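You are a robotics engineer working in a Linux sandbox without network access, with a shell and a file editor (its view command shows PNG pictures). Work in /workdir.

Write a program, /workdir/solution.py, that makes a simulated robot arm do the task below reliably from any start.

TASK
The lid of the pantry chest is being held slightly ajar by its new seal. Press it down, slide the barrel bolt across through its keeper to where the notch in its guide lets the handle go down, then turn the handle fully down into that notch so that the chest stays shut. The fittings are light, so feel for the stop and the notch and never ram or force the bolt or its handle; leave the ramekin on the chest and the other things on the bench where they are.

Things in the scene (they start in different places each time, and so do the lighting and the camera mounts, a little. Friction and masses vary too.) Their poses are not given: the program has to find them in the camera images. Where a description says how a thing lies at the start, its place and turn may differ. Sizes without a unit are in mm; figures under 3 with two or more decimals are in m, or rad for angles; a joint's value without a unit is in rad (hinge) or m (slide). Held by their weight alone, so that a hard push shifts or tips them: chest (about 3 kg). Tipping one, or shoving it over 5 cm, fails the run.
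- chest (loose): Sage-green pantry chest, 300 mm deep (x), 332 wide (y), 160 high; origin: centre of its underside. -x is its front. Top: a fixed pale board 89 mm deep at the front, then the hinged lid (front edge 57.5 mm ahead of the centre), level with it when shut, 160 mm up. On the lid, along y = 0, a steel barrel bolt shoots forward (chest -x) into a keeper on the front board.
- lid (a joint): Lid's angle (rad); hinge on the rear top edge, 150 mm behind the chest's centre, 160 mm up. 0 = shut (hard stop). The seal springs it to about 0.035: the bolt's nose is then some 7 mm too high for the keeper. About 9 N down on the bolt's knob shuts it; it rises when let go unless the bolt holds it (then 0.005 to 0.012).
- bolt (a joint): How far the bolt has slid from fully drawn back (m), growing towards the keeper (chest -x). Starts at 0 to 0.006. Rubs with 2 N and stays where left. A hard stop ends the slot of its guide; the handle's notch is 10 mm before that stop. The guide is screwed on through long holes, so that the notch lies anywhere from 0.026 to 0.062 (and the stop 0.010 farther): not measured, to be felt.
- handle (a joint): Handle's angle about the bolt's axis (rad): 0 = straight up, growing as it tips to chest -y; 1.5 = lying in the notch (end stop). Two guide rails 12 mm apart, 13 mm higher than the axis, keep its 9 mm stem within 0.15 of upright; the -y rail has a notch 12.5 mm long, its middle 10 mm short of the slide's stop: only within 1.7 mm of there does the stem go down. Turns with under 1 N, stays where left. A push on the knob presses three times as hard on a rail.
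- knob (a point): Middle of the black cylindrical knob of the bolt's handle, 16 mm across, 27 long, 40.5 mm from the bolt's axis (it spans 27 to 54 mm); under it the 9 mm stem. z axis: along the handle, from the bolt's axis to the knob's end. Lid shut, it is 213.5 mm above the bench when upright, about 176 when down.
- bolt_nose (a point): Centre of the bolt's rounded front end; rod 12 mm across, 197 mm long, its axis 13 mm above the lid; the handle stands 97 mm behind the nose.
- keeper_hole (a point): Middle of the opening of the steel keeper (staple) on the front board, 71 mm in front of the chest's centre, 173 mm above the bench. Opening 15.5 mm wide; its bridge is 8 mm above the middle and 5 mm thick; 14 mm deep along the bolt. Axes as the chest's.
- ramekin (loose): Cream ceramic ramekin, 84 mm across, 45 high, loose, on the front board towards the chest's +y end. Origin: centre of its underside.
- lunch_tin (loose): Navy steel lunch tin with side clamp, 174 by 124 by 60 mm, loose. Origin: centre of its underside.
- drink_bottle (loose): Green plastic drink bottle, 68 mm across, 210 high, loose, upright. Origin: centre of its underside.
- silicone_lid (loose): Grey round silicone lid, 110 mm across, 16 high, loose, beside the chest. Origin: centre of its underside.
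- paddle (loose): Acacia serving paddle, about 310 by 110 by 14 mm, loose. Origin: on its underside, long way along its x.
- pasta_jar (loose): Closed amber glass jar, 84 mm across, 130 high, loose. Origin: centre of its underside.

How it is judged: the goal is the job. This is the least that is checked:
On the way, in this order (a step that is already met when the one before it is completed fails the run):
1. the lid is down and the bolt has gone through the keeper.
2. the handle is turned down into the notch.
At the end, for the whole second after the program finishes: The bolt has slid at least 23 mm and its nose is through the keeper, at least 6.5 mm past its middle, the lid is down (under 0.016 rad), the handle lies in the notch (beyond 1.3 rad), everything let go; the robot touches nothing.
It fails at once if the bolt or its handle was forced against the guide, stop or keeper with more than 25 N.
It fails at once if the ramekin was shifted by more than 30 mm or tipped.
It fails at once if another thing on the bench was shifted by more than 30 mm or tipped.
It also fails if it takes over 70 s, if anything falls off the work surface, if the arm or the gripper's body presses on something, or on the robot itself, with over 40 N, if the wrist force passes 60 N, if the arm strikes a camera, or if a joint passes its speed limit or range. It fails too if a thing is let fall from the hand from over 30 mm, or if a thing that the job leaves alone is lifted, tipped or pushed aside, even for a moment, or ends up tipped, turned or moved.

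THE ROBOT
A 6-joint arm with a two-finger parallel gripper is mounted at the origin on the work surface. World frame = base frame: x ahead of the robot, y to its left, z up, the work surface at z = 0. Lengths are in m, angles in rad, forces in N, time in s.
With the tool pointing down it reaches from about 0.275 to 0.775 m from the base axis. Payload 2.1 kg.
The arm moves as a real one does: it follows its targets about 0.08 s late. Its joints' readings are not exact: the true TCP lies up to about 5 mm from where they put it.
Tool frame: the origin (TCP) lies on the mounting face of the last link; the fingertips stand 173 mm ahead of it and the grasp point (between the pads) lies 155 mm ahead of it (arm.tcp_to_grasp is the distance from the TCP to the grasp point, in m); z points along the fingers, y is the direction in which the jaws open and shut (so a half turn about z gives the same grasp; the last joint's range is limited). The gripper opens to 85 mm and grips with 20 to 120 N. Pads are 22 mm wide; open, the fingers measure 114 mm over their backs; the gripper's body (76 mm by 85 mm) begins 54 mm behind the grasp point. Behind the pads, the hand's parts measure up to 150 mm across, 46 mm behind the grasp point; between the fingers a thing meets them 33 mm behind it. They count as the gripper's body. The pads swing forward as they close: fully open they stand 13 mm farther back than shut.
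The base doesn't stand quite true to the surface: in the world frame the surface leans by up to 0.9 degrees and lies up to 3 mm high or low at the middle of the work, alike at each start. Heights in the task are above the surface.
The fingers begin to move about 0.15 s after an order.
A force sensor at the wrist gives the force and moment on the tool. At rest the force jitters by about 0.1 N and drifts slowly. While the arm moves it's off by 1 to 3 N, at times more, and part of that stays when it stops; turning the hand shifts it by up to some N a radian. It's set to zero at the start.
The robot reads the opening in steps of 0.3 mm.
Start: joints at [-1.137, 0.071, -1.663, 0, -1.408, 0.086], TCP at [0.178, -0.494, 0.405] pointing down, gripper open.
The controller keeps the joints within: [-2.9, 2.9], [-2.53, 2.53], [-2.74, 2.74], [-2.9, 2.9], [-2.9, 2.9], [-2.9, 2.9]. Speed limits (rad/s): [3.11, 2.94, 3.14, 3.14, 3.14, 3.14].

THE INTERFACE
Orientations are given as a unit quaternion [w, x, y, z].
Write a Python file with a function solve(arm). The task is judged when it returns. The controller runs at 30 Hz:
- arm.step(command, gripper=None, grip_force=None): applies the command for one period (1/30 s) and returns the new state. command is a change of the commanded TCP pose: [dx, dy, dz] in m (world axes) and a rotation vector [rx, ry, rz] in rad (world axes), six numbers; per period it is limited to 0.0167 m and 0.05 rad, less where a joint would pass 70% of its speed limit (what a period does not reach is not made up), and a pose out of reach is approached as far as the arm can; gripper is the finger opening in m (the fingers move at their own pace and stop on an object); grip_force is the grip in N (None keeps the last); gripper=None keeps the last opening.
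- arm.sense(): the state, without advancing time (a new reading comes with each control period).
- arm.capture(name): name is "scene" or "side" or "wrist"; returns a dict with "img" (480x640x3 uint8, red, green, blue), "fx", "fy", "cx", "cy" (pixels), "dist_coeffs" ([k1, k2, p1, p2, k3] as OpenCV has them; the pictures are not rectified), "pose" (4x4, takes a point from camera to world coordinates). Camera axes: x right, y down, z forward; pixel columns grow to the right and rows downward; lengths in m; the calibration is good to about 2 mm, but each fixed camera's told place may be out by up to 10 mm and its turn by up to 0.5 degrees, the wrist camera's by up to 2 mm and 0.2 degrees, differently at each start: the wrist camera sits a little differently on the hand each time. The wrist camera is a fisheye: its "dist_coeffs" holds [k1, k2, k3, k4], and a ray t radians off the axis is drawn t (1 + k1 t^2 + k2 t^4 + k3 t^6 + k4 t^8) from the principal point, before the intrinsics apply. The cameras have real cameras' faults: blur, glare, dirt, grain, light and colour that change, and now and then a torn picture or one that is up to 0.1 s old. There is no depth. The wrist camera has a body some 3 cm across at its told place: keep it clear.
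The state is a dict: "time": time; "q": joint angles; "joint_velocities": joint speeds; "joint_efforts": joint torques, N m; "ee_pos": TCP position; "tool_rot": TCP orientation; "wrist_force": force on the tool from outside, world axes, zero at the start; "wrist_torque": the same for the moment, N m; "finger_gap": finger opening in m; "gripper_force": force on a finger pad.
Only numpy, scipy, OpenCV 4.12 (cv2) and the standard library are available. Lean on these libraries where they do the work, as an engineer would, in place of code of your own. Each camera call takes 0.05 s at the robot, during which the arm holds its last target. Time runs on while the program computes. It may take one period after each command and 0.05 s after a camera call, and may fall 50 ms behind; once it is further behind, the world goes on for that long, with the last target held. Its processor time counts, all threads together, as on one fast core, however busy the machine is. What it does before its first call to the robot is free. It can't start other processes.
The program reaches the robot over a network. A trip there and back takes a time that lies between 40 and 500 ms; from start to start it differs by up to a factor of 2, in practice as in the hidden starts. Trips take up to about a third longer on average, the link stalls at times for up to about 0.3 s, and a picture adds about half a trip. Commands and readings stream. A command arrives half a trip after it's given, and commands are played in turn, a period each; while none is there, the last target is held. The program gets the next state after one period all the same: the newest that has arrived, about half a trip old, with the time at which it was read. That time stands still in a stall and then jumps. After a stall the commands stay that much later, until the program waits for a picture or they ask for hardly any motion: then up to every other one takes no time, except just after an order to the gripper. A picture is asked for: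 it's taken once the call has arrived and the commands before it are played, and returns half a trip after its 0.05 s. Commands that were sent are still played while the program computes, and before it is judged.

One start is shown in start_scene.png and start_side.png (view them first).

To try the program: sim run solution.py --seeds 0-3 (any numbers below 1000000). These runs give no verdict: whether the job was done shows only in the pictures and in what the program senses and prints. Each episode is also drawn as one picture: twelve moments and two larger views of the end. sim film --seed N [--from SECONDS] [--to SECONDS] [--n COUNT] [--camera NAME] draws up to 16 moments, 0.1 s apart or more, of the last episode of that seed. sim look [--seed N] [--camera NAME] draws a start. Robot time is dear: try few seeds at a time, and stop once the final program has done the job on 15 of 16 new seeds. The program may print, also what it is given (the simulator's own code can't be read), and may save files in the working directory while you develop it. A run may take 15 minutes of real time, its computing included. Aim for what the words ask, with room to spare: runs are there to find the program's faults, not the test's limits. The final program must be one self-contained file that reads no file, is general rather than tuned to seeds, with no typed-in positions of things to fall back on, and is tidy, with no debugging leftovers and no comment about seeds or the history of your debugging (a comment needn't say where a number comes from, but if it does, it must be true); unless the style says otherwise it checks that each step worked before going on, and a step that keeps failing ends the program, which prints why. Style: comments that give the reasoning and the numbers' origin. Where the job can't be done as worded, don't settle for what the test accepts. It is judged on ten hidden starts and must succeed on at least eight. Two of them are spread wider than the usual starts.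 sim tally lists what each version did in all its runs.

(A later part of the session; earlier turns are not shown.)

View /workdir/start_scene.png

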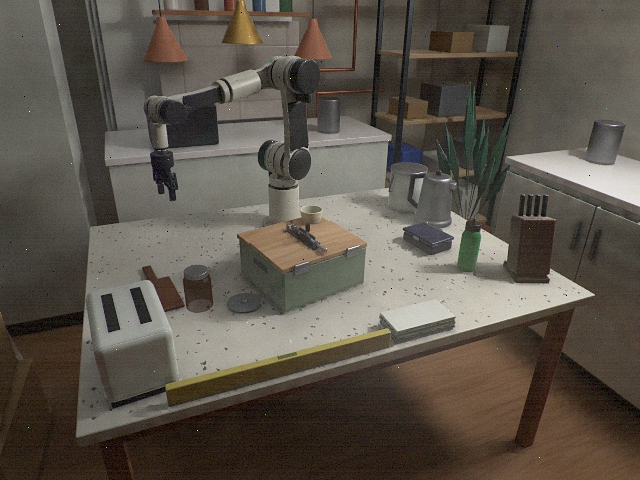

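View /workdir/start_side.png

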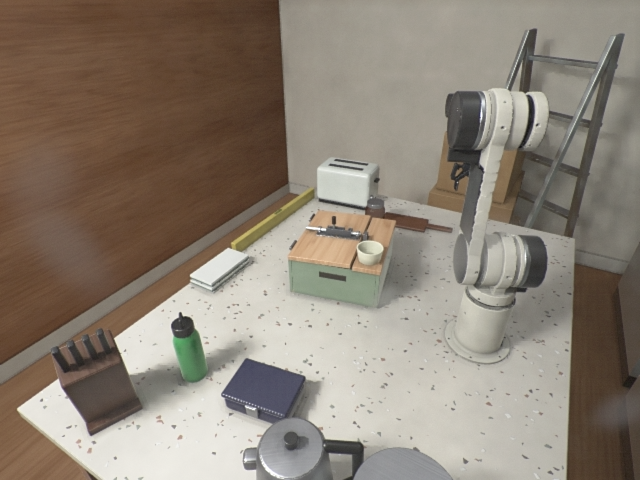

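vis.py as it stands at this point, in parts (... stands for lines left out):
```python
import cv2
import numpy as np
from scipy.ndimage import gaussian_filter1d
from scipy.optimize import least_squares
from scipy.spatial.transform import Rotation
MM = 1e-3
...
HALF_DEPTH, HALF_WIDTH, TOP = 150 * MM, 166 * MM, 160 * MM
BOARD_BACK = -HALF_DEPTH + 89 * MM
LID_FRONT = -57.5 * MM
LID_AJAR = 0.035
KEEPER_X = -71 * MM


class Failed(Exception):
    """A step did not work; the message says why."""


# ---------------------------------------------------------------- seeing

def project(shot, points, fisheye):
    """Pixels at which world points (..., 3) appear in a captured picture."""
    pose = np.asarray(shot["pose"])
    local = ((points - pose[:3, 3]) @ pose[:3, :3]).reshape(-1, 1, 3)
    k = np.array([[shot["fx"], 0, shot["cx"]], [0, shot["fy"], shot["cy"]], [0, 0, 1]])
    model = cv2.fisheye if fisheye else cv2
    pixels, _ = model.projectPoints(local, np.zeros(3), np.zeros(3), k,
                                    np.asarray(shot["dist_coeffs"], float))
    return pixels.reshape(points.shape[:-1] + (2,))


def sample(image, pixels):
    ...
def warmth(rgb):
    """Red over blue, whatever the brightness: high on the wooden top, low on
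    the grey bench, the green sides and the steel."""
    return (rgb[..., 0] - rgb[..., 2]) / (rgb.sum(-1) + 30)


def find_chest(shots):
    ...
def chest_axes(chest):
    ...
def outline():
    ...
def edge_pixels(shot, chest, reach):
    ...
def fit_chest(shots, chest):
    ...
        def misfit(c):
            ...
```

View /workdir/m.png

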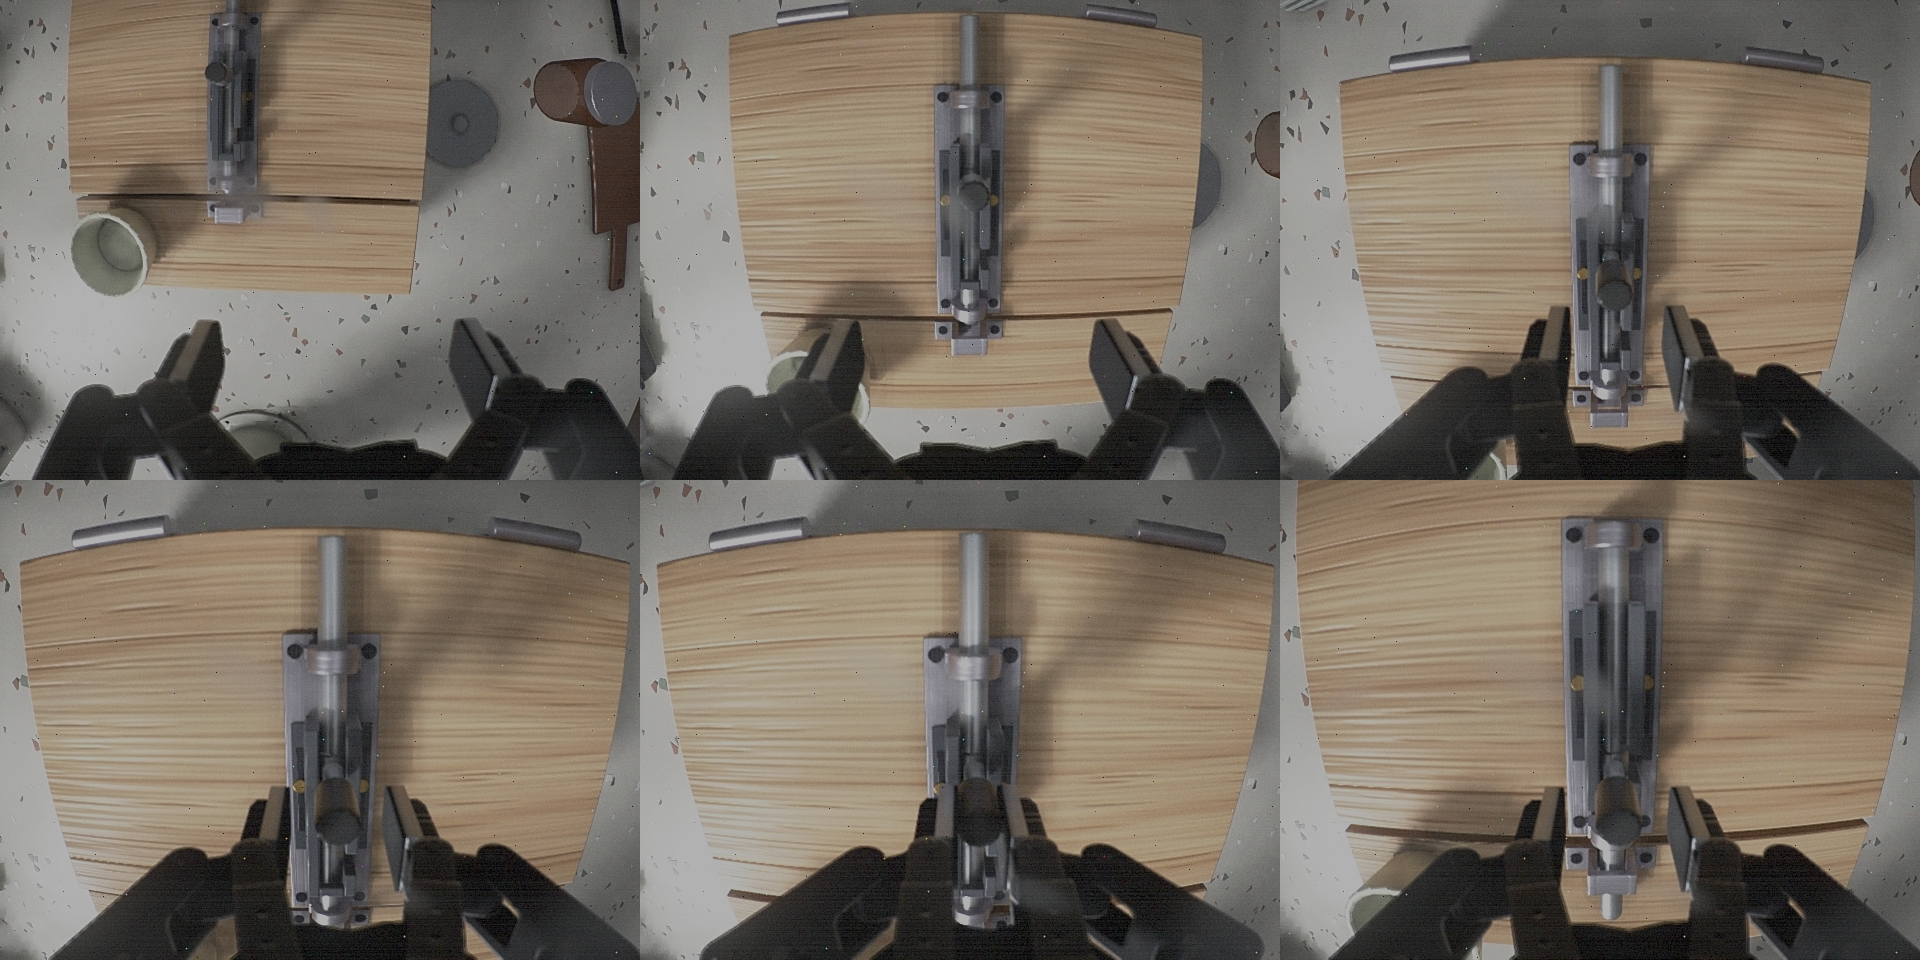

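```bash
cd /workdir; cat > solution.py <<'E'
"""Bolt the pantry chest shut.

1. The fixed cameras find the chest roughly; the wrist camera then fits the
   edges of its wooden top, which places the knob to a few millimetres.
2. The hand grips the knob from above, jaws across the bolt, presses the lid
   shut and slides the bolt until it feels the stop.
3. It draws the bolt back to the notch and lets go.
4. One fingertip tips the handle over until it feels the handle's end stop.

The hand never turns once it is over the knob: turning shifts the force reading
by several newtons, more than the contacts that have to be felt.

Numbers marked "given" are from the task's description; those marked "measured"
are from force and position records of this arm on this chest.
"""
import cv2
import numpy as np
from scipy.ndimage import gaussian_filter1d
from scipy.optimize import least_squares
from scipy.spatial.transform import Rotation

MM = 1e-3
PERIOD = 1 / 30
DEADLINE = 67.0             # s; leaves time to let go within the given 70 s

# The chest, in its own frame (-x is the front, the way the bolt shoots). Given.
HALF_DEPTH, HALF_WIDTH, TOP = 150 * MM, 166 * MM, 160 * MM
BOARD_BACK = -HALF_DEPTH + 89 * MM
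LID_FRONT = -57.5 * MM
LID_AJAR = 0.035
HINGE = np.array([HALF_DEPTH, 0, TOP])
KEEPER_X = -71 * MM
AXIS_Z = TOP + 13 * MM
KNOB_RADIUS = 8 * MM
NOTCH_TO_STOP = 10 * MM
HANDLE_DOWN = 1.5
# Slid by 23 mm the nose is 6.5 mm past the keeper's middle; the handle stands
# 97 mm behind the nose; the bolt starts 3 +- 3 mm along.
HANDLE_X = KEEPER_X + (23 - 6.5 + 97 - 3) * MM
# The stop is 36 to 72 mm along, less a start of 0 to 6 mm; 3 mm spare each way.
STOP_NEAREST, STOP_FARTHEST = 27 * MM, 75 * MM

# The hand. The knob spans 27 to 54 mm from the bolt's axis (given).
TCP_TO_TIP = 172 * MM       # 173 mm shut (given), a little less partly open
GRIP_RADIUS = 32 * MM       # fingertips above the axis: most of the knob is held
PUSH_RADIUS = 42 * MM       # where a fingertip pushes the knob over
LOOSE_GAP = 32 * MM         # 8 mm clear of the knob on each side
GRIP_FORCE = 30.0           # N; holds the press without slipping (measured)

# Feeling. The arm runs on for about 0.3 s after a contact, and meets some
# 4.5 N/mm sideways and 7 to 10 N/mm downwards (measured). The speeds keep that
# run-on well under the given 25 N, which is only 8 N across the knob.
PRESS_FORCE = 13.0          # N; about 9 N shuts the lid (given)
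SLIDE_SPEED = 4 * MM        # per s; runs on by about 5 N at the stop
STOP_FORCE = 2.0            # N over the rubbing, which wavers by 0.5 N (measured)
TURN_FORCE = 1.8            # N; a free handle turns with under 1 N (given)
YIELD = 0.15 * MM           # per s and N; stable with that stiffness and delay
WIND_UP = 0.3 * MM          # unread flex under the bolt's 2 N rubbing (measured)


class Failed(Exception):
    """A step did not work; the message says why."""


# ------------------------------------------------------------------- seeing
# A chest pose is [x, y, z, roll, pitch, yaw] in the world.

def to_world(chest, points):
    return points @ Rotation.from_euler("xyz", chest[3:]).as_matrix().T + chest[:3]


def lifted(point):
    """Where a point of the shut lid lies while the lid is ajar."""
    return HINGE + Rotation.from_euler("y", LID_AJAR).apply(point - HINGE)


def project(shot, points, fisheye):
    """Pixels at which world points (..., 3) appear in a captured picture."""
    pose = np.asarray(shot["pose"])
    local = ((points - pose[:3, 3]) @ pose[:3, :3]).reshape(-1, 1, 3)
    matrix = np.array([[shot["fx"], 0, shot["cx"]], [0, shot["fy"], shot["cy"]], [0, 0, 1]])
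    lens = cv2.fisheye if fisheye else cv2
    pixels, _ = lens.projectPoints(local, np.zeros(3), np.zeros(3), matrix,
                                   np.asarray(shot["dist_coeffs"], float))
    return pixels.reshape(points.shape[:-1] + (2,))


def colours(shot, pixels):
    """Despeckled colours at a 2-D array of pixels; NaN outside the picture."""
    image = cv2.medianBlur(shot["img"], 3).astype(np.float32)
    return cv2.remap(image, pixels.astype(np.float32), None, cv2.INTER_LINEAR,
                     borderValue=(np.nan,) * 3)


def warmth(rgb):
    """Red over blue, whatever the brightness: high on the wooden top, low on
    the bench, the green sides and the steel. The 30 damps noise in the dark."""
    return (rgb[..., 0] - rgb[..., 2]) / (rgb.sum(-1) + 30)


def match_top(shots):
    """Rough chest pose from the fixed cameras, and a score from 0 to 1.

    Both pictures are mapped onto the plane of the chest's top, where only wood
    at that height coincides. A rectangle with the bolt's stripe is matched to
    it at each turn that leaves the chest's front on the robot's side."""
    cell = 6 * MM
    xs, ys = np.arange(0, 1.1, cell), np.arange(-0.75, 0.75, cell)
    plane = np.stack(np.broadcast_arrays(xs[None], ys[:, None], TOP), -1)
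    views = []
    for shot in shots:
        view = warmth(colours(shot, project(shot, plane, fisheye=False)))
        bench = np.nanpercentile(view, 35)      # takes out the light's colour
        views.append(np.clip((view - bench) / 0.08, 0, 1))
    wood = np.nan_to_num(np.minimum(*views)).astype(np.float32)

    half = 42                                   # cells; spans the top's diagonal
    u, v = np.meshgrid(*[np.arange(-half, half + 1) * cell] * 2)
    matches = []
    for yaw in np.radians(np.arange(-88, 89, 4)):
        x, y = u * np.cos(yaw) + v * np.sin(yaw), v * np.cos(yaw) - u * np.sin(yaw)
        outside = np.maximum(abs(x) - HALF_DEPTH, abs(y) - HALF_WIDTH)
        steel = (abs(y) < 18 * MM) & (x > KEEPER_X) & (x < 110 * MM)
        top = (outside < 0) & ~steel
        rest = (outside < 30 * MM) & ~top
        template = (top / top.sum() - rest / rest.sum()).astype(np.float32)
        _, score, _, (i, j) = cv2.minMaxLoc(cv2.matchTemplate(wood, template, cv2.TM_CCORR))
        matches.append((np.array([xs[i + half], ys[j + half], 0, 0, 0, yaw]), score))
    return max(matches, key=lambda match: match[1])


def top_edges():
    """Points along the edges of the top (lid ajar), the way out of the wood at
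    each, and which lie on the seam. The ramekin's corner is left out."""
    d, w = HALF_DEPTH, HALF_WIDTH
    edges = [((-d, -w), (-d, 40 * MM), (-1, 0, 0), False),
             ((-d, -w), (BOARD_BACK, -w), (0, -1, 0), False),
             ((d, -w), (d, w), (1, 0, 0), False),
             ((LID_FRONT, -w), (d, -w), (0, -1, 0), False),
             ((LID_FRONT, w), (d, w), (0, 1, 0), False),
             ((LID_FRONT, -w), (LID_FRONT, -30 * MM), (-1, 0, 0), True),
             ((LID_FRONT, 30 * MM), (LID_FRONT, w), (-1, 0, 0), True)]
    rows = []
    for start, end, outward, seam in edges:
        count = int(np.linalg.norm(np.subtract(end, start)) / (6 * MM))
        for x, y in np.linspace(start, end, count)[2:-2]:
            point = np.array([x, y, TOP])
            rows.append((lifted(point) if x > BOARD_BACK else point, outward, seam))
    return [np.array(column) for column in zip(*rows)]


EDGE_POINTS, EDGE_OUTWARD, EDGE_IS_SEAM = top_edges()


def find_edges(shot, chest, reach):
    """Search a wrist picture within `reach` of where the edges should be.
    Returns model points, the pixels found and the image direction searched."""
    offsets, spacing = np.linspace(-reach, reach, 41, retstep=True)
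    lines = EDGE_POINTS[:, None] + offsets[:, None] * EDGE_OUTWARD[:, None]
    pixels = project(shot, to_world(chest, lines), fisheye=True)
    rgb = colours(shot, pixels)

    def slope(values):
        blur = max(1, 0.6 * MM / spacing)       # about a pixel at the least
        return np.nan_to_num(gaussian_filter1d(values, blur, axis=1, order=1))

    # Warmth tells the rim from shadows and grain; plain contrast is sharper
    # once the rim is the only edge in reach. The seam is a dark line.
    change = slope(rgb)
    rim = -slope(warmth(rgb)) if reach > 5 * MM else np.linalg.norm(change, axis=-1)
    best = np.where(EDGE_IS_SEAM[:, None], -change.sum(-1), rim).argmax(1)
    found = pixels[np.arange(len(best)), best]
    across = pixels[:, -1] - pixels[:, 0]
    across /= np.linalg.norm(across, axis=1, keepdims=True)
    middle = len(offsets) // 2
    usable = ((abs(best - middle) < middle - 1) & np.isfinite(rgb[:, middle, 0])
              & (pixels[:, middle, 1] < 300))   # the fingers fill the rows below
    return EDGE_POINTS[usable], found[usable], across[usable]


def edge_misfit(chest, shots, edges):
    """Pixel distances from model to found edges, then a mild pull towards a
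    level chest on the bench (given: within 3 mm and 0.9 degrees)."""
    distances = [((project(shot, to_world(chest, points), fisheye=True) - found) * across).sum(1)
                 for shot, (points, found, across) in zip(shots, edges) if len(points)]
    return np.concatenate(distances + [chest[2:5] / [6 * MM, 0.016, 0.016]] * 4)


def fit_top(shots, chest):
    """Refine the chest's pose on wrist pictures, in an ever narrower search.
    Also returns how many edge points per picture agree within 1.5 pixels."""
    for reach in np.array([35, 20, 10, 6, 3]) * MM:
        edges = [find_edges(shot, chest, reach) for shot in shots]
        fit = least_squares(edge_misfit, chest, args=(shots, edges), max_nfev=15,
                            loss="soft_l1" if reach > 25 * MM else "cauchy",
                            f_scale=max(1, reach / (6 * MM)), x_scale=[1, 1, 1, 5, 5, 5])
        chest = fit.x
    return chest, np.sum(abs(fit.fun) < 1.5) / len(shots)


# ------------------------------------------------------------------- moving

class Hand:
    """The arm, worked in level axes that are turned with the chest."""

    def __init__(self, arm):
        self.arm = arm
        self.state = arm.sense()
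        self.axes = np.eye(3)
        self.world_target = np.array(self.state["ee_pos"], float)
        self.attitude = Rotation.from_quat(np.roll(self.state["tool_rot"], -1))
        self.force_zero = np.zeros(3)
        self.stale = 0          # periods since the last new reading
        self.deadline = DEADLINE

    @property
    def position(self):
        return self.state["ee_pos"] @ self.axes

    @property
    def target(self):
        return self.world_target @ self.axes

    @property
    def force(self):
        return (self.state["wrist_force"] - self.force_zero) @ self.axes

    def align_with(self, chest):
        """Take the chest's heading; the hand turns to it during the next move."""
        self.axes = Rotation.from_euler("z", chest[5]).as_matrix()

    def step(self, shift=(0, 0, 0), turn=(0, 0, 0), gap=None):
        if self.state["time"] > self.deadline:
            raise Failed("time ran out")
        shift = self.axes @ shift
        self.world_target += shift
        state = self.arm.step(np.r_[shift, turn], gap, None if gap is None else GRIP_FORCE)
        self.stale = self.stale + 1 if state["time"] == self.state["time"] else 0
        self.state = state

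    def creep(self, velocity):
        """One period of feeling. If the link stalls, stand still until readings
        come again, so that no motion is queued up blind."""
        self.step(np.multiply(velocity, PERIOD))
        while self.stale >= 2:
            self.step()

    def wait(self, seconds):
        """Stand still; returns the mean force meanwhile."""
        forces = []
        for _ in range(round(seconds / PERIOD)):
            self.creep((0, 0, 0))
            forces.append(self.force)
        return np.mean(forces, axis=0)

    def tare(self):
        self.force_zero = self.force_zero + self.axes @ self.wait(0.25)

    def move(self, goal, seconds):
        """Minimum-jerk move through free space, ending at rest with the tool
        down, the jaws across the bolt and the camera on the hinge side."""
        attitude = Rotation.from_matrix(self.axes @ np.diag([1, -1, -1]))
        shift, turn = goal - self.target, (attitude * self.attitude.inv()).as_rotvec()
        t = np.linspace(0, 1, round(seconds / PERIOD) + 1)
        for share in np.diff(t ** 3 * (10 - 15 * t + 6 * t ** 2)):
            self.step(shift * share, turn * share)
        self.attitude = attitude
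        for _ in range(45):
            self.creep((0, 0, 0))
            if np.linalg.norm(self.position - goal) < 1.5 * MM:
                return
        raise Failed("the arm did not reach its target")

    def travel(self, goal):
        """A move timed so that its peak speed stays under the controller's
        0.5 m/s (given), beyond which motion would be lost."""
        self.move(goal, 0.6 + np.linalg.norm(goal - self.target) / 0.27)

    def look(self):
        self.wait(0.2)          # a picture may be 0.1 s older than its pose
        return self.arm.capture("wrist")

    def loosen(self):
        self.step(gap=LOOSE_GAP)
        for _ in range(60):
            self.creep((0, 0, 0))
            if abs(self.state["finger_gap"] - LOOSE_GAP) < 1 * MM:
                return
        raise Failed("the fingers did not reach their opening")

    def feed(self, speed, press):
        """One period along the bolt with the knob in hand, pressing down with
        `press` and giving way sideways so that the stem stays off the rails."""
        _, sideways, upward = self.force
        self.creep((speed, YIELD * sideways, YIELD * (upward - press)))


# ------------------------------------------------------------------ the job

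def locate_chest(hand):
    for _ in range(3):
        chest, score = match_top([hand.arm.capture(name) for name in ("scene", "side")])
        if score > 0.3:         # the chest scores 0.6 or so
            break
    else:
        raise Failed("the fixed cameras do not show the chest")

    # Two high views, from front and rear, take in the whole top despite the
    # rough pose; a low one over the knob shares the arm's errors at the grip.
    for _ in range(2):
        shots, refined = [], chest
        hand.align_with(chest)
        for view in np.array([[-60, -70, 550], [30, 70, 550], [15, 0, 460]]) * MM:
            hand.travel(to_world(refined, view) @ hand.axes)
            shots.append(hand.look())
            if len(shots) > 1:
                refined, agreeing = fit_top(shots, refined)
                # Some 150 edge points show in each picture.
                if agreeing < 80 or abs(refined[2]) > 15 * MM or max(abs(refined[3:5])) > 0.05:
                    break
                hand.align_with(refined)
        else:
            return refined
    raise Failed("the chest's edges do not fit the wrist pictures")


def straddle_knob(hand, chest):
    """Bring the loose fingers down on both sides of the knob. Across the bolt
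    the 22 mm pads take up its unknown start without pushing it along."""
    tips = to_world(chest, lifted(np.array([HANDLE_X, 0, AXIS_Z + GRIP_RADIUS])))
    goal = tips @ hand.axes + [0, 0, TCP_TO_TIP]
    hand.step(gap=LOOSE_GAP)
    hand.travel(goal + [0, 0, 30 * MM])         # 8 mm over the knob's end
    hand.loosen()
    hand.tare()
    while hand.target[2] > goal[2]:
        hand.creep((0, 0, -20 * MM))
        if hand.force[2] > 5:
            raise Failed("a finger landed on something beside the knob")
    hand.wait(0.3)
    hand.tare()


def grip_knob(hand):
    """Close gently, giving way sideways until the handle is upright and unloaded."""
    for gap in np.linspace(24 * MM, 10 * MM, 24):
        hand.step(gap=gap)
    for _ in range(20):
        hand.creep((0, 1.5 * YIELD * hand.force[1], 0))
    gap = hand.state["finger_gap"]
    if abs(gap - 2 * KNOB_RADIUS) > 3 * MM:
        raise Failed(f"the fingers closed to {gap / MM:.1f} mm, not on the knob")


def press_lid(hand, press):
    """Press down, ever slower as the force nears `press`. Whether that shut the
    lid far enough shows next, when the nose does or does not enter the keeper."""
    start = hand.position[2]
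    while hand.force[2] < press - 1:
        _, sideways, upward = hand.force
        speed = np.clip(0.35 * (press - upward), 0.7, 3) * MM
        hand.creep((0, YIELD * sideways, -speed))
        if start - hand.position[2] > 9 * MM:   # the lid has 3.8 mm to go here
            raise Failed("the knob slipped in the fingers while pressing")


def slide_until_blocked(hand, start, press):
    """Slide forward until something holds the bolt; returns the way from `start`."""
    drags = [2.0] * 15                          # N; the given rubbing, until felt
    while start - hand.position[0] < STOP_FARTHEST:
        hand.feed(-SLIDE_SPEED, press)
        drags.append(hand.force[0])
        rubbing = np.median(drags[-75:])        # follows the sensor's drift
        if np.mean(drags[-2:]) > min(rubbing + STOP_FORCE, 10):
            # After the run-on a real stop pushes back harder; noise does not.
            hand.wait(0.25)
            if hand.wait(0.1)[0] > min(rubbing + STOP_FORCE + 1, 10):
                return start - hand.position[0]
    raise Failed("no stop was felt within the bolt's travel")


def slide_to(hand, goal, press):
    """Slide the bolt to where the unloaded hand would hold it at x = `goal`."""
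    way = np.sign(goal - hand.position[0])
    while (left := way * (goal - hand.position[0]) + WIND_UP) > 0.2 * MM:
        hand.feed(way * np.clip(1.5 * left, 0.7 * MM, 5 * MM), press)
        if -way * hand.force[0] > 10:
            raise Failed("the bolt jammed on its way to the notch")


def shoot_bolt(hand):
    """Shut the lid and slide the bolt through the keeper to its stop."""
    start = hand.position[0]
    for press in (PRESS_FORCE, PRESS_FORCE + 4):
        press_lid(hand, press)
        travel = slide_until_blocked(hand, start, press)
        if travel > STOP_NEAREST:
            print(f"Stop felt after {travel / MM:.1f} mm.")
            return
        print(f"Bolt blocked after {travel / MM:.1f} mm, too soon for the stop.")
        slide_to(hand, max(start - travel + 4 * MM, start - 3 * MM), press)
    raise Failed("the bolt will not pass through the keeper")


def draw_back_to_notch(hand):
    """Count the 10 mm from where the load on the stop is gone on the way back:
    that leaves out whatever flexed or slipped while the bolt bore on it."""
    while hand.force[0] > 0:
        hand.feed(3 * MM, PRESS_FORCE)
    slide_to(hand, hand.position[0] + NOTCH_TO_STOP, PRESS_FORCE)


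def release_knob(hand):
    """Let the lid rise until the keeper holds it, giving way so as not to drag
    the bolt, then open. Returns the TCP position that would put the fingertips
    on the bolt's axis under the handle."""
    start = hand.position[2]
    while hand.force[2] > 1.5:
        along, sideways, upward = hand.force
        hand.creep((2 * YIELD * along, YIELD * sideways, min(0.5 * upward, 3) * MM))
        if hand.position[2] - start > 4 * MM:   # bolted, it rises 2 mm at most
            raise Failed("the bolt does not hold the lid down")
    axis = hand.position - [0, 0, GRIP_RADIUS]
    hand.loosen()
    return axis


def pushing_position(axis, angle):
    """TCP position at which the inner edge of the +y fingertip touches the
    knob's flank when the handle stands at `angle`."""
    sin, cos = np.sin(angle), np.cos(angle)
    return axis + [0, KNOB_RADIUS * cos - PUSH_RADIUS * sin - LOOSE_GAP / 2,
                   KNOB_RADIUS * sin + PUSH_RADIUS * cos]


def tip_handle(hand, axis):
    """Push the handle over until it resists; returns the angle reached. A loose
    push cannot bind the handle as a grip on a slightly wrong arc would."""
    hand.move(pushing_position(axis, -0.06), 0.5)
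    hand.wait(0.2)
    hand.tare()
    # Slow where a rail would stop the stem (by 0.15 rad) and where the end stop
    # may come (the height is known to about 4 mm, or 0.1 rad); faster between.
    angles = [0.0, 0.06, 0.20, 0.45, 0.6, 1.2, 1.38]
    speeds = np.array([5, 2, 2, 7, 16, 16, 1.5]) * MM
    angle, pushes = -0.06, [0.0]
    while angle < HANDLE_DOWN + 0.2:
        angle += np.interp(angle, angles, speeds) * PERIOD / PUSH_RADIUS
        hand.creep((pushing_position(axis, angle) - hand.target) / PERIOD)
        pushes.append(hand.force @ [0, np.cos(angle), np.sin(angle)])
        if np.mean(pushes[-2:]) > TURN_FORCE:
            hand.wait(0.2)
            if hand.wait(0.1) @ [0, np.cos(angle), np.sin(angle)] > TURN_FORCE:
                return angle
    raise Failed("the handle's end stop was not felt")


def turn_handle_down(hand):
    """Turn the handle into the notch; if a rail is in the way, try 2.5 mm to
    either side (the notch takes the stem within 1.7 mm). Returns the axis."""
    for shift in (2.5 * MM, -5 * MM, None):
        axis = release_knob(hand)
        angle = tip_handle(hand, axis)
        if angle > HANDLE_DOWN - 0.17:
            print(f"Handle's end stop felt at about {angle:.2f} rad.")
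            return axis
        print(f"Handle blocked at {angle:.2f} rad.")
        if shift is None or angle > 0.5:        # past the rails: not a missed notch
            break
        hand.move(axis + [0, 0, GRIP_RADIUS], 0.6)
        grip_knob(hand)
        slide_to(hand, hand.position[0] + shift, 0)
    raise Failed("the handle will not go down into the notch")


def check_handle_down(hand, axis):
    """Seen from above, the black knob must now hide the wood on the -y side of
    the guide, while the same patch on the +y side is bare."""
    x, y = np.meshgrid(np.linspace(-4, 4, 5) * MM, np.linspace(33, 48, 7) * MM)
    for _ in range(3):
        shot = hand.look()
        brightness = []
        for side in (-1, 1):
            patch = axis + np.stack(np.broadcast_arrays(x, side * y, 3 * MM - TCP_TO_TIP), -1)
            pixels = project(shot, patch @ hand.axes.T, fisheye=True)
            brightness.append(np.median(colours(shot, pixels)[..., 0]))
        if brightness[0] < 0.75 * brightness[1]:
            return
    raise Failed("the wrist camera does not show the handle lying down")


def solve(arm):
    hand = Hand(arm)
    try:
        chest = locate_chest(hand)
        try:
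            straddle_knob(hand, chest)
            grip_knob(hand)
            shoot_bolt(hand)
            draw_back_to_notch(hand)
            axis = turn_handle_down(hand)
        finally:
            # Done or not, let go and rise clear of the fittings.
            hand.deadline = np.inf
            hand.loosen()
            hand.travel(hand.target + [0, 0, 80 * MM])
        check_handle_down(hand, axis)
        print("The chest is bolted and the handle lies in the notch.")
    except Failed as reason:
        print(f"Stopped: {reason}.")
E
cat > wrap.py <<'E'

import pickle,sys
_solve=solve
_fit=fit_top
def fit_top(s,c):
    r=_fit(s,c); print('fit',np.round(r[0],4),round(r[1]), 'moved',np.round(r[0]-c,3)[[0,1,5]]); return r
_mt=match_top
def match_top(s):
    r=_mt(s); print('score',round(r[1],2)); return r
class W:
    def __init__(s,a): s.a=a;s.log=[];s.out=[];s.h=None
    def sense(s): return s.a.sense()
    def capture(s,n):
        c=s.a.capture(n); s.out.append((n,c,None)); return c
    def step(s,*a):
        st=s.a.step(*a); f=sys._getframe(1); h=f.f_locals['self']
        while 'self' in f.f_code.co_varnames: f=f.f_back
        s.log.append((f.f_code.co_name,np.r_[st['time'],h.target*1e3,st['ee_pos']@h.axes*1e3,(st['wrist_force']-h.force_zero)@h.axes,st['wrist_torque']@h.axes,st['finger_gap']*1e3,f.f_locals.get('angle',0)]))
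        return st
def solve(arm):
    w=W(arm)
    try: _solve(w)
    finally:
        n='d/s_%d.pkl'%(w.out[0][1]['img'].sum()%100000);print(n)
        import itertools
        o=[]
        for k,g in itertools.groupby(w.log,lambda l:l[0]):
            v=np.array([x[1] for x in g])
            if k not in('locate_chest','straddle_knob','check_handle_down'): o.append('%s@%.0f %s'%(k[:9],v[0,0],'/'.join('%.1f'%x for x in abs(v[:,7:10]).max(0))))
        print(' | '.join(o))
        pickle.dump((w.out,w.log),open(n,'wb'))
E
cat > show.py <<'E'
import cv2,numpy as np,pickle,sys
np.set_printoptions(precision=2,suppress=True,linewidth=200)
o,l=pickle.load(open(sys.argv[1],'rb'))
for t,v in l[::int(sys.argv[2])]:
    if any(t.startswith(a) for a in sys.argv[3:]): print(t[:8],' '.join('%.2f'%x for x in v))
E
cat solution.py wrap.py > dev.py; sim run dev.py --seeds 6-7
```

```text
seed 6: ran (52.92 s)
  peaks (forces smoothed over 0.04 s; joint_speed as a share of its limit): {'wrist_N': 17.66, 'joint_speed': 0.26}
  printed:
    score 0.65
    fit [ 5.363e-01 -7.580e-02  2.000e-04  7.000e-04  1.140e-02 -1.036e-01] 130 moved [-0.004  0.008  0.036]
    fit [ 5.364e-01 -7.520e-02  4.000e-04  7.100e-03  8.600e-03 -1.058e-01] 115 moved [ 0.     0.001 -0.002]
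    Stop felt after 59.8 mm.
    Handle's end stop felt at about 1.48 rad.
    The chest is bolted and the handle lies in the notch.
    d/s_13360.pkl
    grip_knob@10 1.8/2.9/1.6 | press_lid@11 2.2/1.3/12.4 | slide_unt@15 7.9/0.9/18.0 | draw_back@31 7.9/0.3/14.7 | slide_to@31 2.7/1.5/15.4 | release_k@34 2.7/0.7/13.5 | tip_handl@36 1.0/1.8/3.6 | solve@50 1.7/2.1/3.7
seed 7: ran (51.31 s)
  peaks (forces smoothed over 0.04 s; joint_speed as a share of its limit): {'wrist_N': 16.52, 'joint_speed': 0.4}
  printed:
    score 0.64
    fit [ 0.454   0.1611  0.002  -0.0012  0.0206 -0.2382] 128 moved [ 0.004 -0.013  0.041]
    fit [ 0.4545  0.1613  0.0024  0.0012  0.0157 -0.2392] 115 moved [ 0.001  0.    -0.001]
    Stop felt after 53.6 mm.
    Handle's end stop felt at about 1.46 rad.
    The chest is bolted and the handle lies in the notch.
    d/s_53504.pkl
    grip_knob@10 1.3/5.0/1.3 | press_lid@12 2.0/2.9/12.0 | slide_unt@15 8.9/1.3/16.9 | draw_back@30 8.9/1.4/15.2 | slide_to@30 2.5/0.6/15.5 | release_k@33 3.0/3.1/13.1 | tip_handl@35 0.9/1.9/3.4 | solve@49 1.0/2.6/4.2
seed 6 drawn, picture: /workdir/pics/film_9_6.png
seed 7 drawn, picture: /workdir/pics/film_9_7.png
2 run
```

View /workdir/pics/film_9_7.png

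```bash
cd /workdir; cat > plot.py <<'E'
import cv2,numpy as np,pickle,sys
rows=[]
for f in sys.argv[1:]:
    o,l=pickle.load(open(f,'rb'))
    im=np.full((360,1400,3),255,'u1'); v=np.array([x[1] for x in l])
    X=lambda t:((t-9)*25).astype(int); Y=lambda y:(280-y*14).astype(int)
    for y in range(-4,20,2): cv2.line(im,(0,280-y*14),(1400,280-y*14),(220,)*3 if y else (0,)*3); cv2.putText(im,str(y),(0,280-y*14),0,.35,(0,0,0))
    for c,col in zip((7,8,9),((0,0,255),(0,160,0),(255,0,0))): cv2.polylines(im,[np.c_[X(v[:,0]),Y(v[:,c])]],False,col)
    cv2.polylines(im,[np.c_[X(v[:,0]),Y(v[:,14]*10)]],False,(120,120,120))
    p=None;k=0
    for t,x in l:
        if t!=p: k+=1; cv2.putText(im,'|%s %.0f'%(t[:7],x[0]),(int((x[0]-9)*25),10+10*(k%2)),0,.35,(0,0,0)); p=t
    cv2.putText(im,f,(1200,350),0,.4,(0,0,0))
    rows.append(np.hstack([im,o[-1][1]['img'][90:450,60:480,::-1]]))
cv2.imwrite('m.png',np.vstack(rows))
E
python3 plot.py d/s_13360.pkl d/s_53504.pkl; python3 show.py d/s_53504.pkl 6 draw slide_to rel tip solve
```

View /workdir/m.png

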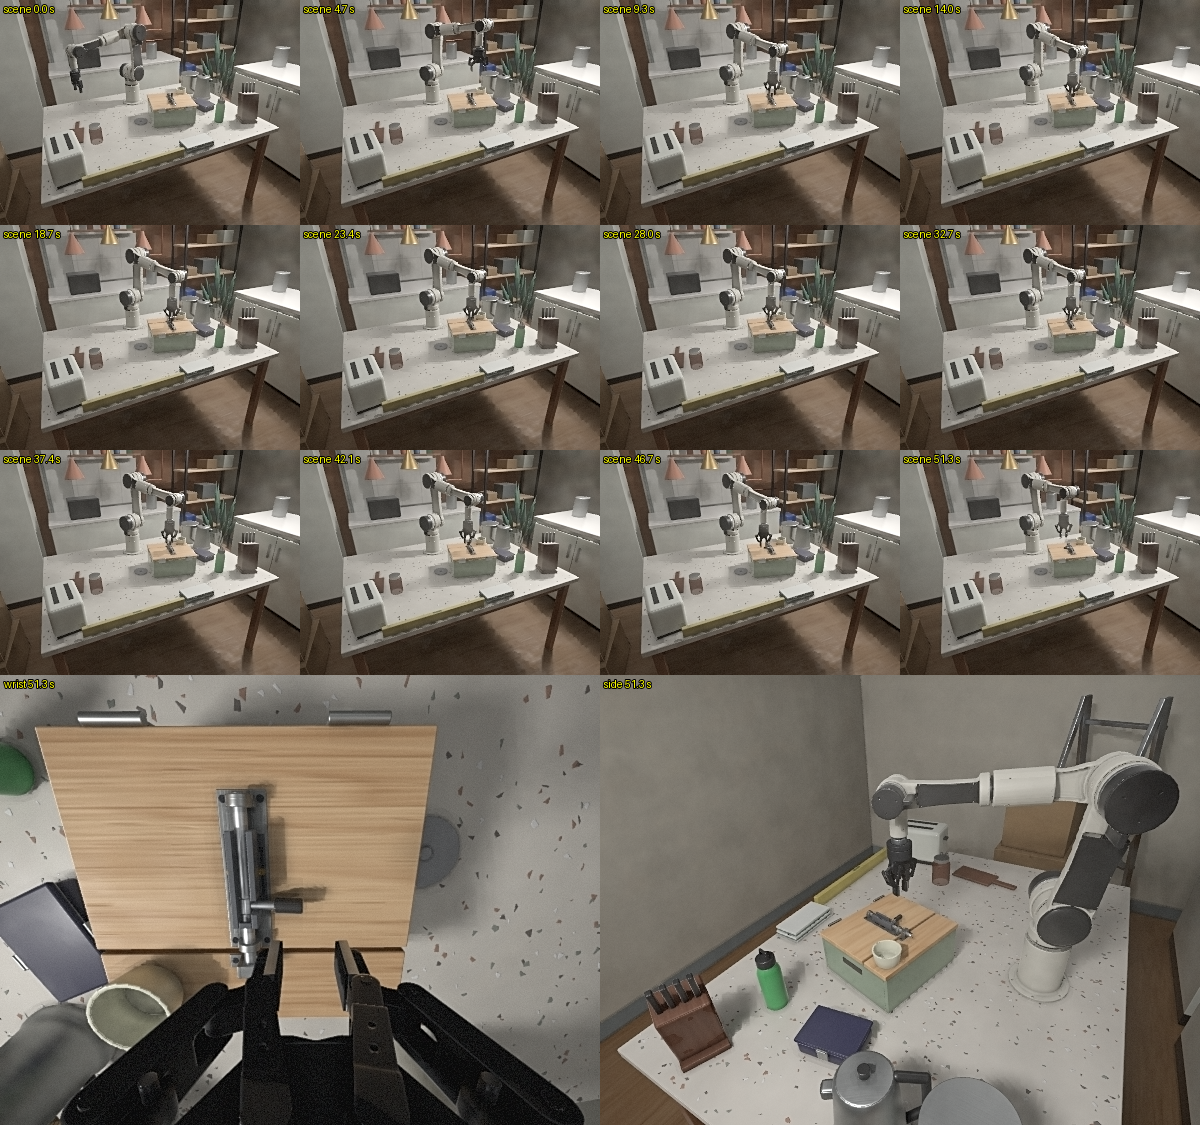

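```text
draw_bac 29.55 392.68 262.84 376.60 394.12 262.87 378.06 8.95 1.31 9.22 0.23 -1.83 0.03 14.94 0.00
draw_bac 29.75 393.28 262.88 376.49 394.13 262.88 378.06 8.63 1.13 9.18 0.20 -1.81 0.02 14.94 0.00
draw_bac 29.95 393.88 262.90 376.41 394.25 262.96 378.00 5.88 -0.59 12.53 -0.12 -1.30 0.01 14.94 0.00
draw_bac 30.16 394.48 262.89 376.43 394.60 263.03 377.96 1.40 0.01 14.61 0.04 -0.51 0.02 14.94 0.00
slide_to 30.36 395.21 262.90 376.48 394.95 263.07 377.95 -1.23 0.24 15.26 0.08 -0.03 0.02 14.94 0.00
slide_to 30.55 396.21 262.91 376.55 395.61 263.10 377.96 -2.06 0.43 15.10 0.06 0.11 0.01 14.94 0.00
slide_to 30.75 397.21 262.92 376.61 396.62 263.11 377.97 -2.54 0.40 14.75 0.08 0.11 0.02 14.94 0.00
slide_to 30.96 398.21 262.93 376.65 397.65 263.11 377.97 -2.03 0.21 14.12 0.08 0.11 0.01 14.94 0.00
slide_to 31.16 399.21 262.94 376.69 398.64 263.12 377.96 -1.88 0.17 14.03 0.04 0.11 0.01 14.94 0.00
slide_to 31.36 400.21 262.94 376.72 399.63 263.12 377.97 -1.88 0.21 13.83 0.08 0.11 0.01 14.94 0.00
slide_to 31.55 401.21 262.95 376.74 400.58 263.12 377.97 -2.02 0.23 13.50 0.09 0.11 0.02 14.94 0.00
slide_to 31.75 402.21 262.96 376.75 401.57 263.12 377.97 -2.15 0.09 13.53 0.06 0.11 0.02 14.94 0.00
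slide_to 31.96 403.14 262.96 376.77 402.60 263.13 377.99 -2.10 0.29 13.44 0.09 0.11 0.02 14.94 0.00
slide_to 32.15 403.79 262.97 376.79 403.43 263.13 377.98 -2.11 0.35 13.46 0.11 0.10 0.02 14.94 0.00
slide_to 32.35 404.22 262.98 376.80 404.02 263.13 377.98 -2.19 0.35 13.37 0.10 0.11 0.02 14.94 0.00
slide_to 32.56 404.50 263.00 376.81 404.41 263.13 377.96 -2.33 0.38 13.10 0.08 0.10 0.02 14.94 0.00
slide_to 32.76 404.68 263.00 376.82 404.66 263.15 377.98 -2.18 0.13 13.23 0.06 0.11 0.02 14.94 0.00
slide_to 32.96 404.82 263.01 376.82 404.82 263.14 377.96 -2.11 0.16 13.05 0.05 0.10 0.02 14.94 0.00
release_ 33.15 404.92 263.01 376.93 404.96 263.15 377.97 -2.10 0.06 13.06 0.04 0.10 0.02 14.94 0.00
release_ 33.36 404.80 263.02 377.53 405.03 263.15 378.04 -1.26 0.61 10.97 0.11 -0.01 0.02 14.94 0.00
release_ 33.56 404.77 263.04 378.13 405.02 263.15 378.14 0.35 1.27 7.54 0.22 -0.30 0.01 14.94 0.00
release_ 33.75 404.82 263.06 378.73 405.08 263.19 378.50 1.71 0.38 6.61 0.10 -0.55 0.02 14.94 0.00
release_ 33.95 404.94 263.07 379.32 405.16 263.20 378.98 2.11 0.16 5.74 0.09 -0.59 0.02 14.94 0.00
release_ 34.16 405.06 263.08 379.87 405.28 263.20 379.48 2.11 0.52 5.22 0.14 -0.56 0.01 14.94 0.00
release_ 34.36 405.15 263.09 380.14 405.13 263.18 379.78 2.82 2.21 -2.19 0.49 -0.70 0.01 14.94 0.00
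release_ 34.56 405.15 263.09 380.14 404.88 263.02 379.86 -0.46 0.09 -0.22 0.01 0.08 0.04 19.59 0.00
tip_hand 34.75 405.15 262.78 380.66 404.91 263.00 380.12 -0.20 0.07 -0.27 0.03 0.06 0.03 31.87 0.00
tip_hand 34.95 405.21 259.41 386.30 405.04 262.28 380.97 -0.22 -0.03 -0.65 0.02 0.07 0.04 31.87 0.00
tip_hand 35.16 405.23 257.70 389.16 405.23 258.52 387.96 0.12 -0.38 -0.05 0.00 0.06 0.04 31.87 0.00
tip_hand 35.35 405.23 257.70 389.16 405.23 257.61 389.66 -0.07 0.08 -0.30 0.02 0.05 0.03 31.87 0.00
tip_hand 35.56 405.23 257.70 389.16 405.25 257.58 389.68 -0.07 -0.03 -0.14 0.01 0.05 0.02 31.87 0.00
tip_hand 35.74 405.23 257.20 389.28 405.25 257.58 389.67 -0.10 -0.02 -0.06 0.02 0.06 0.03 31.87 -0.05
tip_hand 35.96 405.23 256.21 389.51 405.31 257.38 389.64 -0.04 0.21 -0.19 0.02 0.05 0.03 31.87 -0.02
tip_hand 36.15 405.23 255.21 389.71 405.28 256.20 389.57 0.10 -0.05 0.03 0.02 0.05 0.02 31.87 -0.00
tip_hand 36.36 405.23 254.30 389.88 405.24 255.02 389.96 -0.03 0.89 -0.40 0.13 0.07 0.03 31.87 0.02
tip_hand 36.55 405.23 253.58 389.99 405.22 254.18 390.11 0.15 0.84 -0.28 0.15 0.04 0.03 31.87 0.04
tip_hand 36.75 405.23 253.02 390.07 405.22 253.47 390.22 0.08 0.82 -0.28 0.15 0.03 0.03 31.87 0.05
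tip_hand 36.95 405.23 252.57 390.13 405.21 252.93 390.29 -0.04 0.92 -0.18 0.16 0.04 0.03 31.87 0.06
tip_hand 37.15 405.23 252.17 390.18 405.21 252.51 390.34 0.33 0.88 -0.15 0.15 0.03 0.02 31.87 0.07
tip_hand 37.34 405.23 251.77 390.23 405.21 252.11 390.38 0.32 0.76 0.07 0.16 0.03 0.03 31.87 0.08
tip_hand 37.54 405.23 251.36 390.27 405.22 251.69 390.45 0.00 1.09 -0.01 0.17 0.04 0.04 31.87 0.09
tip_hand 37.76 405.23 250.96 390.31 405.22 251.25 390.49 0.39 1.06 -0.18 0.16 0.04 0.03 31.87 0.10
tip_hand 37.96 405.23 250.55 390.34 405.21 250.85 390.53 0.21 0.89 -0.28 0.16 0.05 0.03 31.87 0.11
tip_hand 38.16 405.23 250.14 390.37 405.21 250.44 390.56 0.11 0.92 -0.02 0.16 0.06 0.03 31.87 0.12
tip_hand 38.35 405.23 249.74 390.40 405.21 250.05 390.56 0.12 1.06 0.28 0.17 0.04 0.03 31.87 0.13
tip_hand 38.56 405.23 249.33 390.42 405.22 249.66 390.62 0.05 0.80 0.09 0.16 0.05 0.03 31.87 0.14
tip_hand 38.76 405.23 248.92 390.44 405.22 249.18 390.64 0.31 0.98 0.46 0.16 0.05 0.02 31.87 0.15
tip_hand 38.96 405.23 248.52 390.45 405.21 248.80 390.64 0.18 1.09 0.31 0.17 0.05 0.03 31.87 0.16
tip_hand 39.15 405.23 248.11 390.46 405.21 248.40 390.66 0.36 1.12 0.59 0.16 0.05 0.03 31.87 0.17
tip_hand 39.36 405.23 247.70 390.47 405.21 247.99 390.66 -0.05 1.07 0.47 0.17 0.06 0.04 31.87 0.18
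tip_hand 39.54 405.23 247.30 390.47 405.22 247.61 390.68 0.11 0.95 0.62 0.16 0.06 0.03 31.87 0.19
tip_hand 39.75 405.23 246.89 390.47 405.21 247.21 390.68 0.00 0.71 0.79 0.16 0.05 0.03 31.87 0.20
tip_hand 39.95 405.23 246.48 390.47 405.22 246.79 390.69 -0.13 0.83 1.08 0.16 0.06 0.04 31.87 0.20
tip_hand 40.15 405.23 246.03 390.46 405.22 246.38 390.67 -0.04 0.94 0.91 0.16 0.06 0.03 31.87 0.22
tip_hand 40.35 405.23 245.54 390.44 405.21 245.92 390.65 0.12 0.77 0.96 0.17 0.05 0.03 31.87 0.23
tip_hand 40.55 405.23 245.01 390.42 405.22 245.42 390.63 0.06 0.89 0.79 0.15 0.06 0.03 31.87 0.24
tip_hand 40.75 405.23 244.42 390.38 405.22 244.87 390.61 0.07 0.69 0.87 0.15 0.06 0.03 31.87 0.25
tip_hand 40.95 405.23 243.77 390.33 405.21 244.27 390.58 0.05 0.66 0.84 0.15 0.06 0.03 31.87 0.27
tip_hand 41.16 405.23 243.06 390.27 405.21 243.57 390.50 0.21 0.33 0.92 0.13 0.05 0.03 31.87 0.28
tip_hand 41.35 405.23 242.28 390.19 405.19 242.86 390.45 0.03 0.50 0.92 0.13 0.03 0.03 31.87 0.30
tip_hand 41.56 405.23 241.43 390.08 405.18 242.02 390.37 -0.16 0.48 0.98 0.14 0.02 0.03 31.87 0.32
tip_hand 41.75 405.23 240.49 389.94 405.17 241.17 390.25 0.17 0.63 0.69 0.13 -0.00 0.03 31.87 0.35
tip_hand 41.96 405.23 239.47 389.77 405.18 240.19 390.09 0.17 0.56 0.63 0.12 0.03 0.02 31.87 0.37
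tip_hand 42.16 405.23 238.34 389.55 405.19 239.14 389.89 0.17 0.36 0.70 0.11 0.05 0.03 31.87 0.40
tip_hand 42.36 405.23 237.12 389.27 405.21 238.00 389.68 -0.17 0.01 0.90 0.10 0.07 0.03 31.87 0.43
tip_hand 42.54 405.23 235.78 388.92 405.20 236.86 389.38 -0.13 0.34 0.76 0.10 0.07 0.03 31.87 0.46
tip_hand 42.75 405.23 234.13 388.43 405.21 235.41 388.99 -0.02 0.50 0.80 0.10 0.09 0.04 31.87 0.50
tip_hand 42.95 405.23 231.98 387.67 405.21 233.65 388.45 -0.26 0.19 0.62 0.08 0.08 0.04 31.87 0.55
tip_hand 43.15 405.23 229.22 386.51 405.21 231.35 387.64 -0.09 0.43 0.80 0.08 0.09 0.04 31.87 0.62
tip_hand 43.36 405.23 226.32 385.03 405.21 228.36 386.29 -0.54 0.35 0.75 0.07 0.11 0.04 31.87 0.70
tip_hand 43.36 405.23 225.38 384.49 405.21 228.36 386.29 -0.54 0.35 0.75 0.07 0.11 0.04 31.87 0.72
tip_hand 43.76 405.23 223.54 383.33 405.23 225.76 384.86 -0.05 0.51 0.56 0.04 0.09 0.03 31.87 0.77
tip_hand 43.94 405.23 220.90 381.43 405.21 224.52 384.07 -0.05 0.21 0.28 0.06 0.09 0.03 31.87 0.85
tip_hand 44.14 405.23 218.41 379.33 405.20 221.67 382.17 0.10 0.48 0.14 0.11 0.05 0.02 31.87 0.93
tip_hand 44.36 405.23 216.09 377.05 405.20 218.92 379.96 0.07 0.52 0.34 0.11 0.06 0.03 31.87 1.00
tip_hand 44.55 405.23 213.94 374.60 405.20 216.67 377.85 0.34 0.57 0.18 0.10 0.06 0.03 31.87 1.08
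tip_hand 44.75 405.23 211.99 371.99 405.20 214.49 375.43 0.17 0.46 0.20 0.08 0.05 0.02 31.87 1.16
tip_hand 44.96 405.23 210.28 369.30 405.20 212.40 372.75 -0.26 0.28 -0.05 0.08 0.07 0.03 31.87 1.23
tip_hand 45.16 405.23 209.15 367.23 405.20 210.63 370.04 -0.01 0.32 -0.18 0.08 0.07 0.03 31.87 1.29
tip_hand 45.36 405.23 208.45 365.80 405.20 209.36 367.79 0.08 0.64 0.27 0.08 0.07 0.03 31.87 1.32
tip_hand 45.56 405.23 208.01 364.83 405.19 208.60 366.27 0.09 0.26 -0.02 0.08 0.06 0.04 31.87 1.35
tip_hand 45.76 405.23 207.73 364.17 405.19 208.11 365.26 0.20 0.68 -0.22 0.08 0.06 0.03 31.87 1.36
tip_hand 45.96 405.23 207.54 363.72 405.19 207.79 364.57 0.06 0.29 0.01 0.08 0.07 0.03 31.87 1.38
tip_hand 46.15 405.23 207.42 363.41 405.18 207.50 363.98 0.08 0.25 0.04 0.07 0.05 0.03 31.87 1.38
tip_hand 46.35 405.23 207.31 363.13 405.18 207.40 363.74 -0.12 0.28 -0.14 0.06 0.08 0.03 31.87 1.39
tip_hand 46.54 405.23 207.20 362.84 405.18 207.29 363.48 0.11 0.27 -0.24 0.07 0.06 0.02 31.87 1.40
tip_hand 46.75 405.23 207.09 362.56 405.19 207.19 363.08 0.17 0.22 -0.12 0.06 0.06 0.03 31.87 1.40
tip_hand 46.95 405.23 206.99 362.27 405.20 207.08 362.69 -0.04 0.22 -0.20 0.07 0.06 0.03 31.87 1.41
tip_hand 47.16 405.23 206.89 361.98 405.20 206.97 362.38 -0.21 0.24 -0.08 0.07 0.06 0.03 31.87 1.42
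tip_hand 47.35 405.23 206.79 361.69 405.20 206.88 362.11 -0.04 0.17 0.19 0.07 0.06 0.04 31.87 1.43
tip_hand 47.56 405.23 206.69 361.40 405.20 206.77 361.81 0.15 0.43 -0.10 0.07 0.06 0.03 31.87 1.43
tip_hand 47.76 405.23 206.59 361.11 405.20 206.67 361.52 0.21 0.39 -0.17 0.07 0.06 0.03 31.87 1.44
tip_hand 47.96 405.23 206.51 360.87 405.20 206.58 361.21 -0.11 0.36 0.11 0.07 0.06 0.04 31.87 1.45
tip_hand 48.15 405.23 206.42 360.58 405.22 206.52 361.04 -0.21 0.86 0.66 0.15 0.10 0.04 31.87 1.45
tip_hand 48.35 405.23 206.34 360.34 405.21 206.47 360.85 -0.56 1.39 2.06 0.27 0.17 0.05 31.87 1.46
tip_hand 48.56 405.23 206.34 360.34 405.22 206.43 360.72 -0.79 1.87 3.30 0.37 0.23 0.05 31.87 1.46
solve 48.74 405.23 206.34 360.63 405.24 206.43 360.68 -0.87 2.09 3.88 0.44 0.23 0.05 31.87 0.00
solve 48.95 405.23 206.34 373.00 405.14 206.33 361.00 0.98 1.31 0.53 0.25 -0.08 0.02 31.87 0.00
solve 49.16 405.23 206.34 403.11 405.12 206.17 379.43 -0.05 -0.31 -0.84 0.02 0.06 0.03 31.87 0.00
solve 49.36 405.23 206.34 431.26 405.27 206.27 412.69 0.86 0.13 0.36 0.03 0.05 0.03 31.87 0.00
solve 49.55 405.23 206.34 440.30 405.35 206.32 435.82 -0.35 0.08 0.21 0.03 0.05 0.03 31.87 0.00
```

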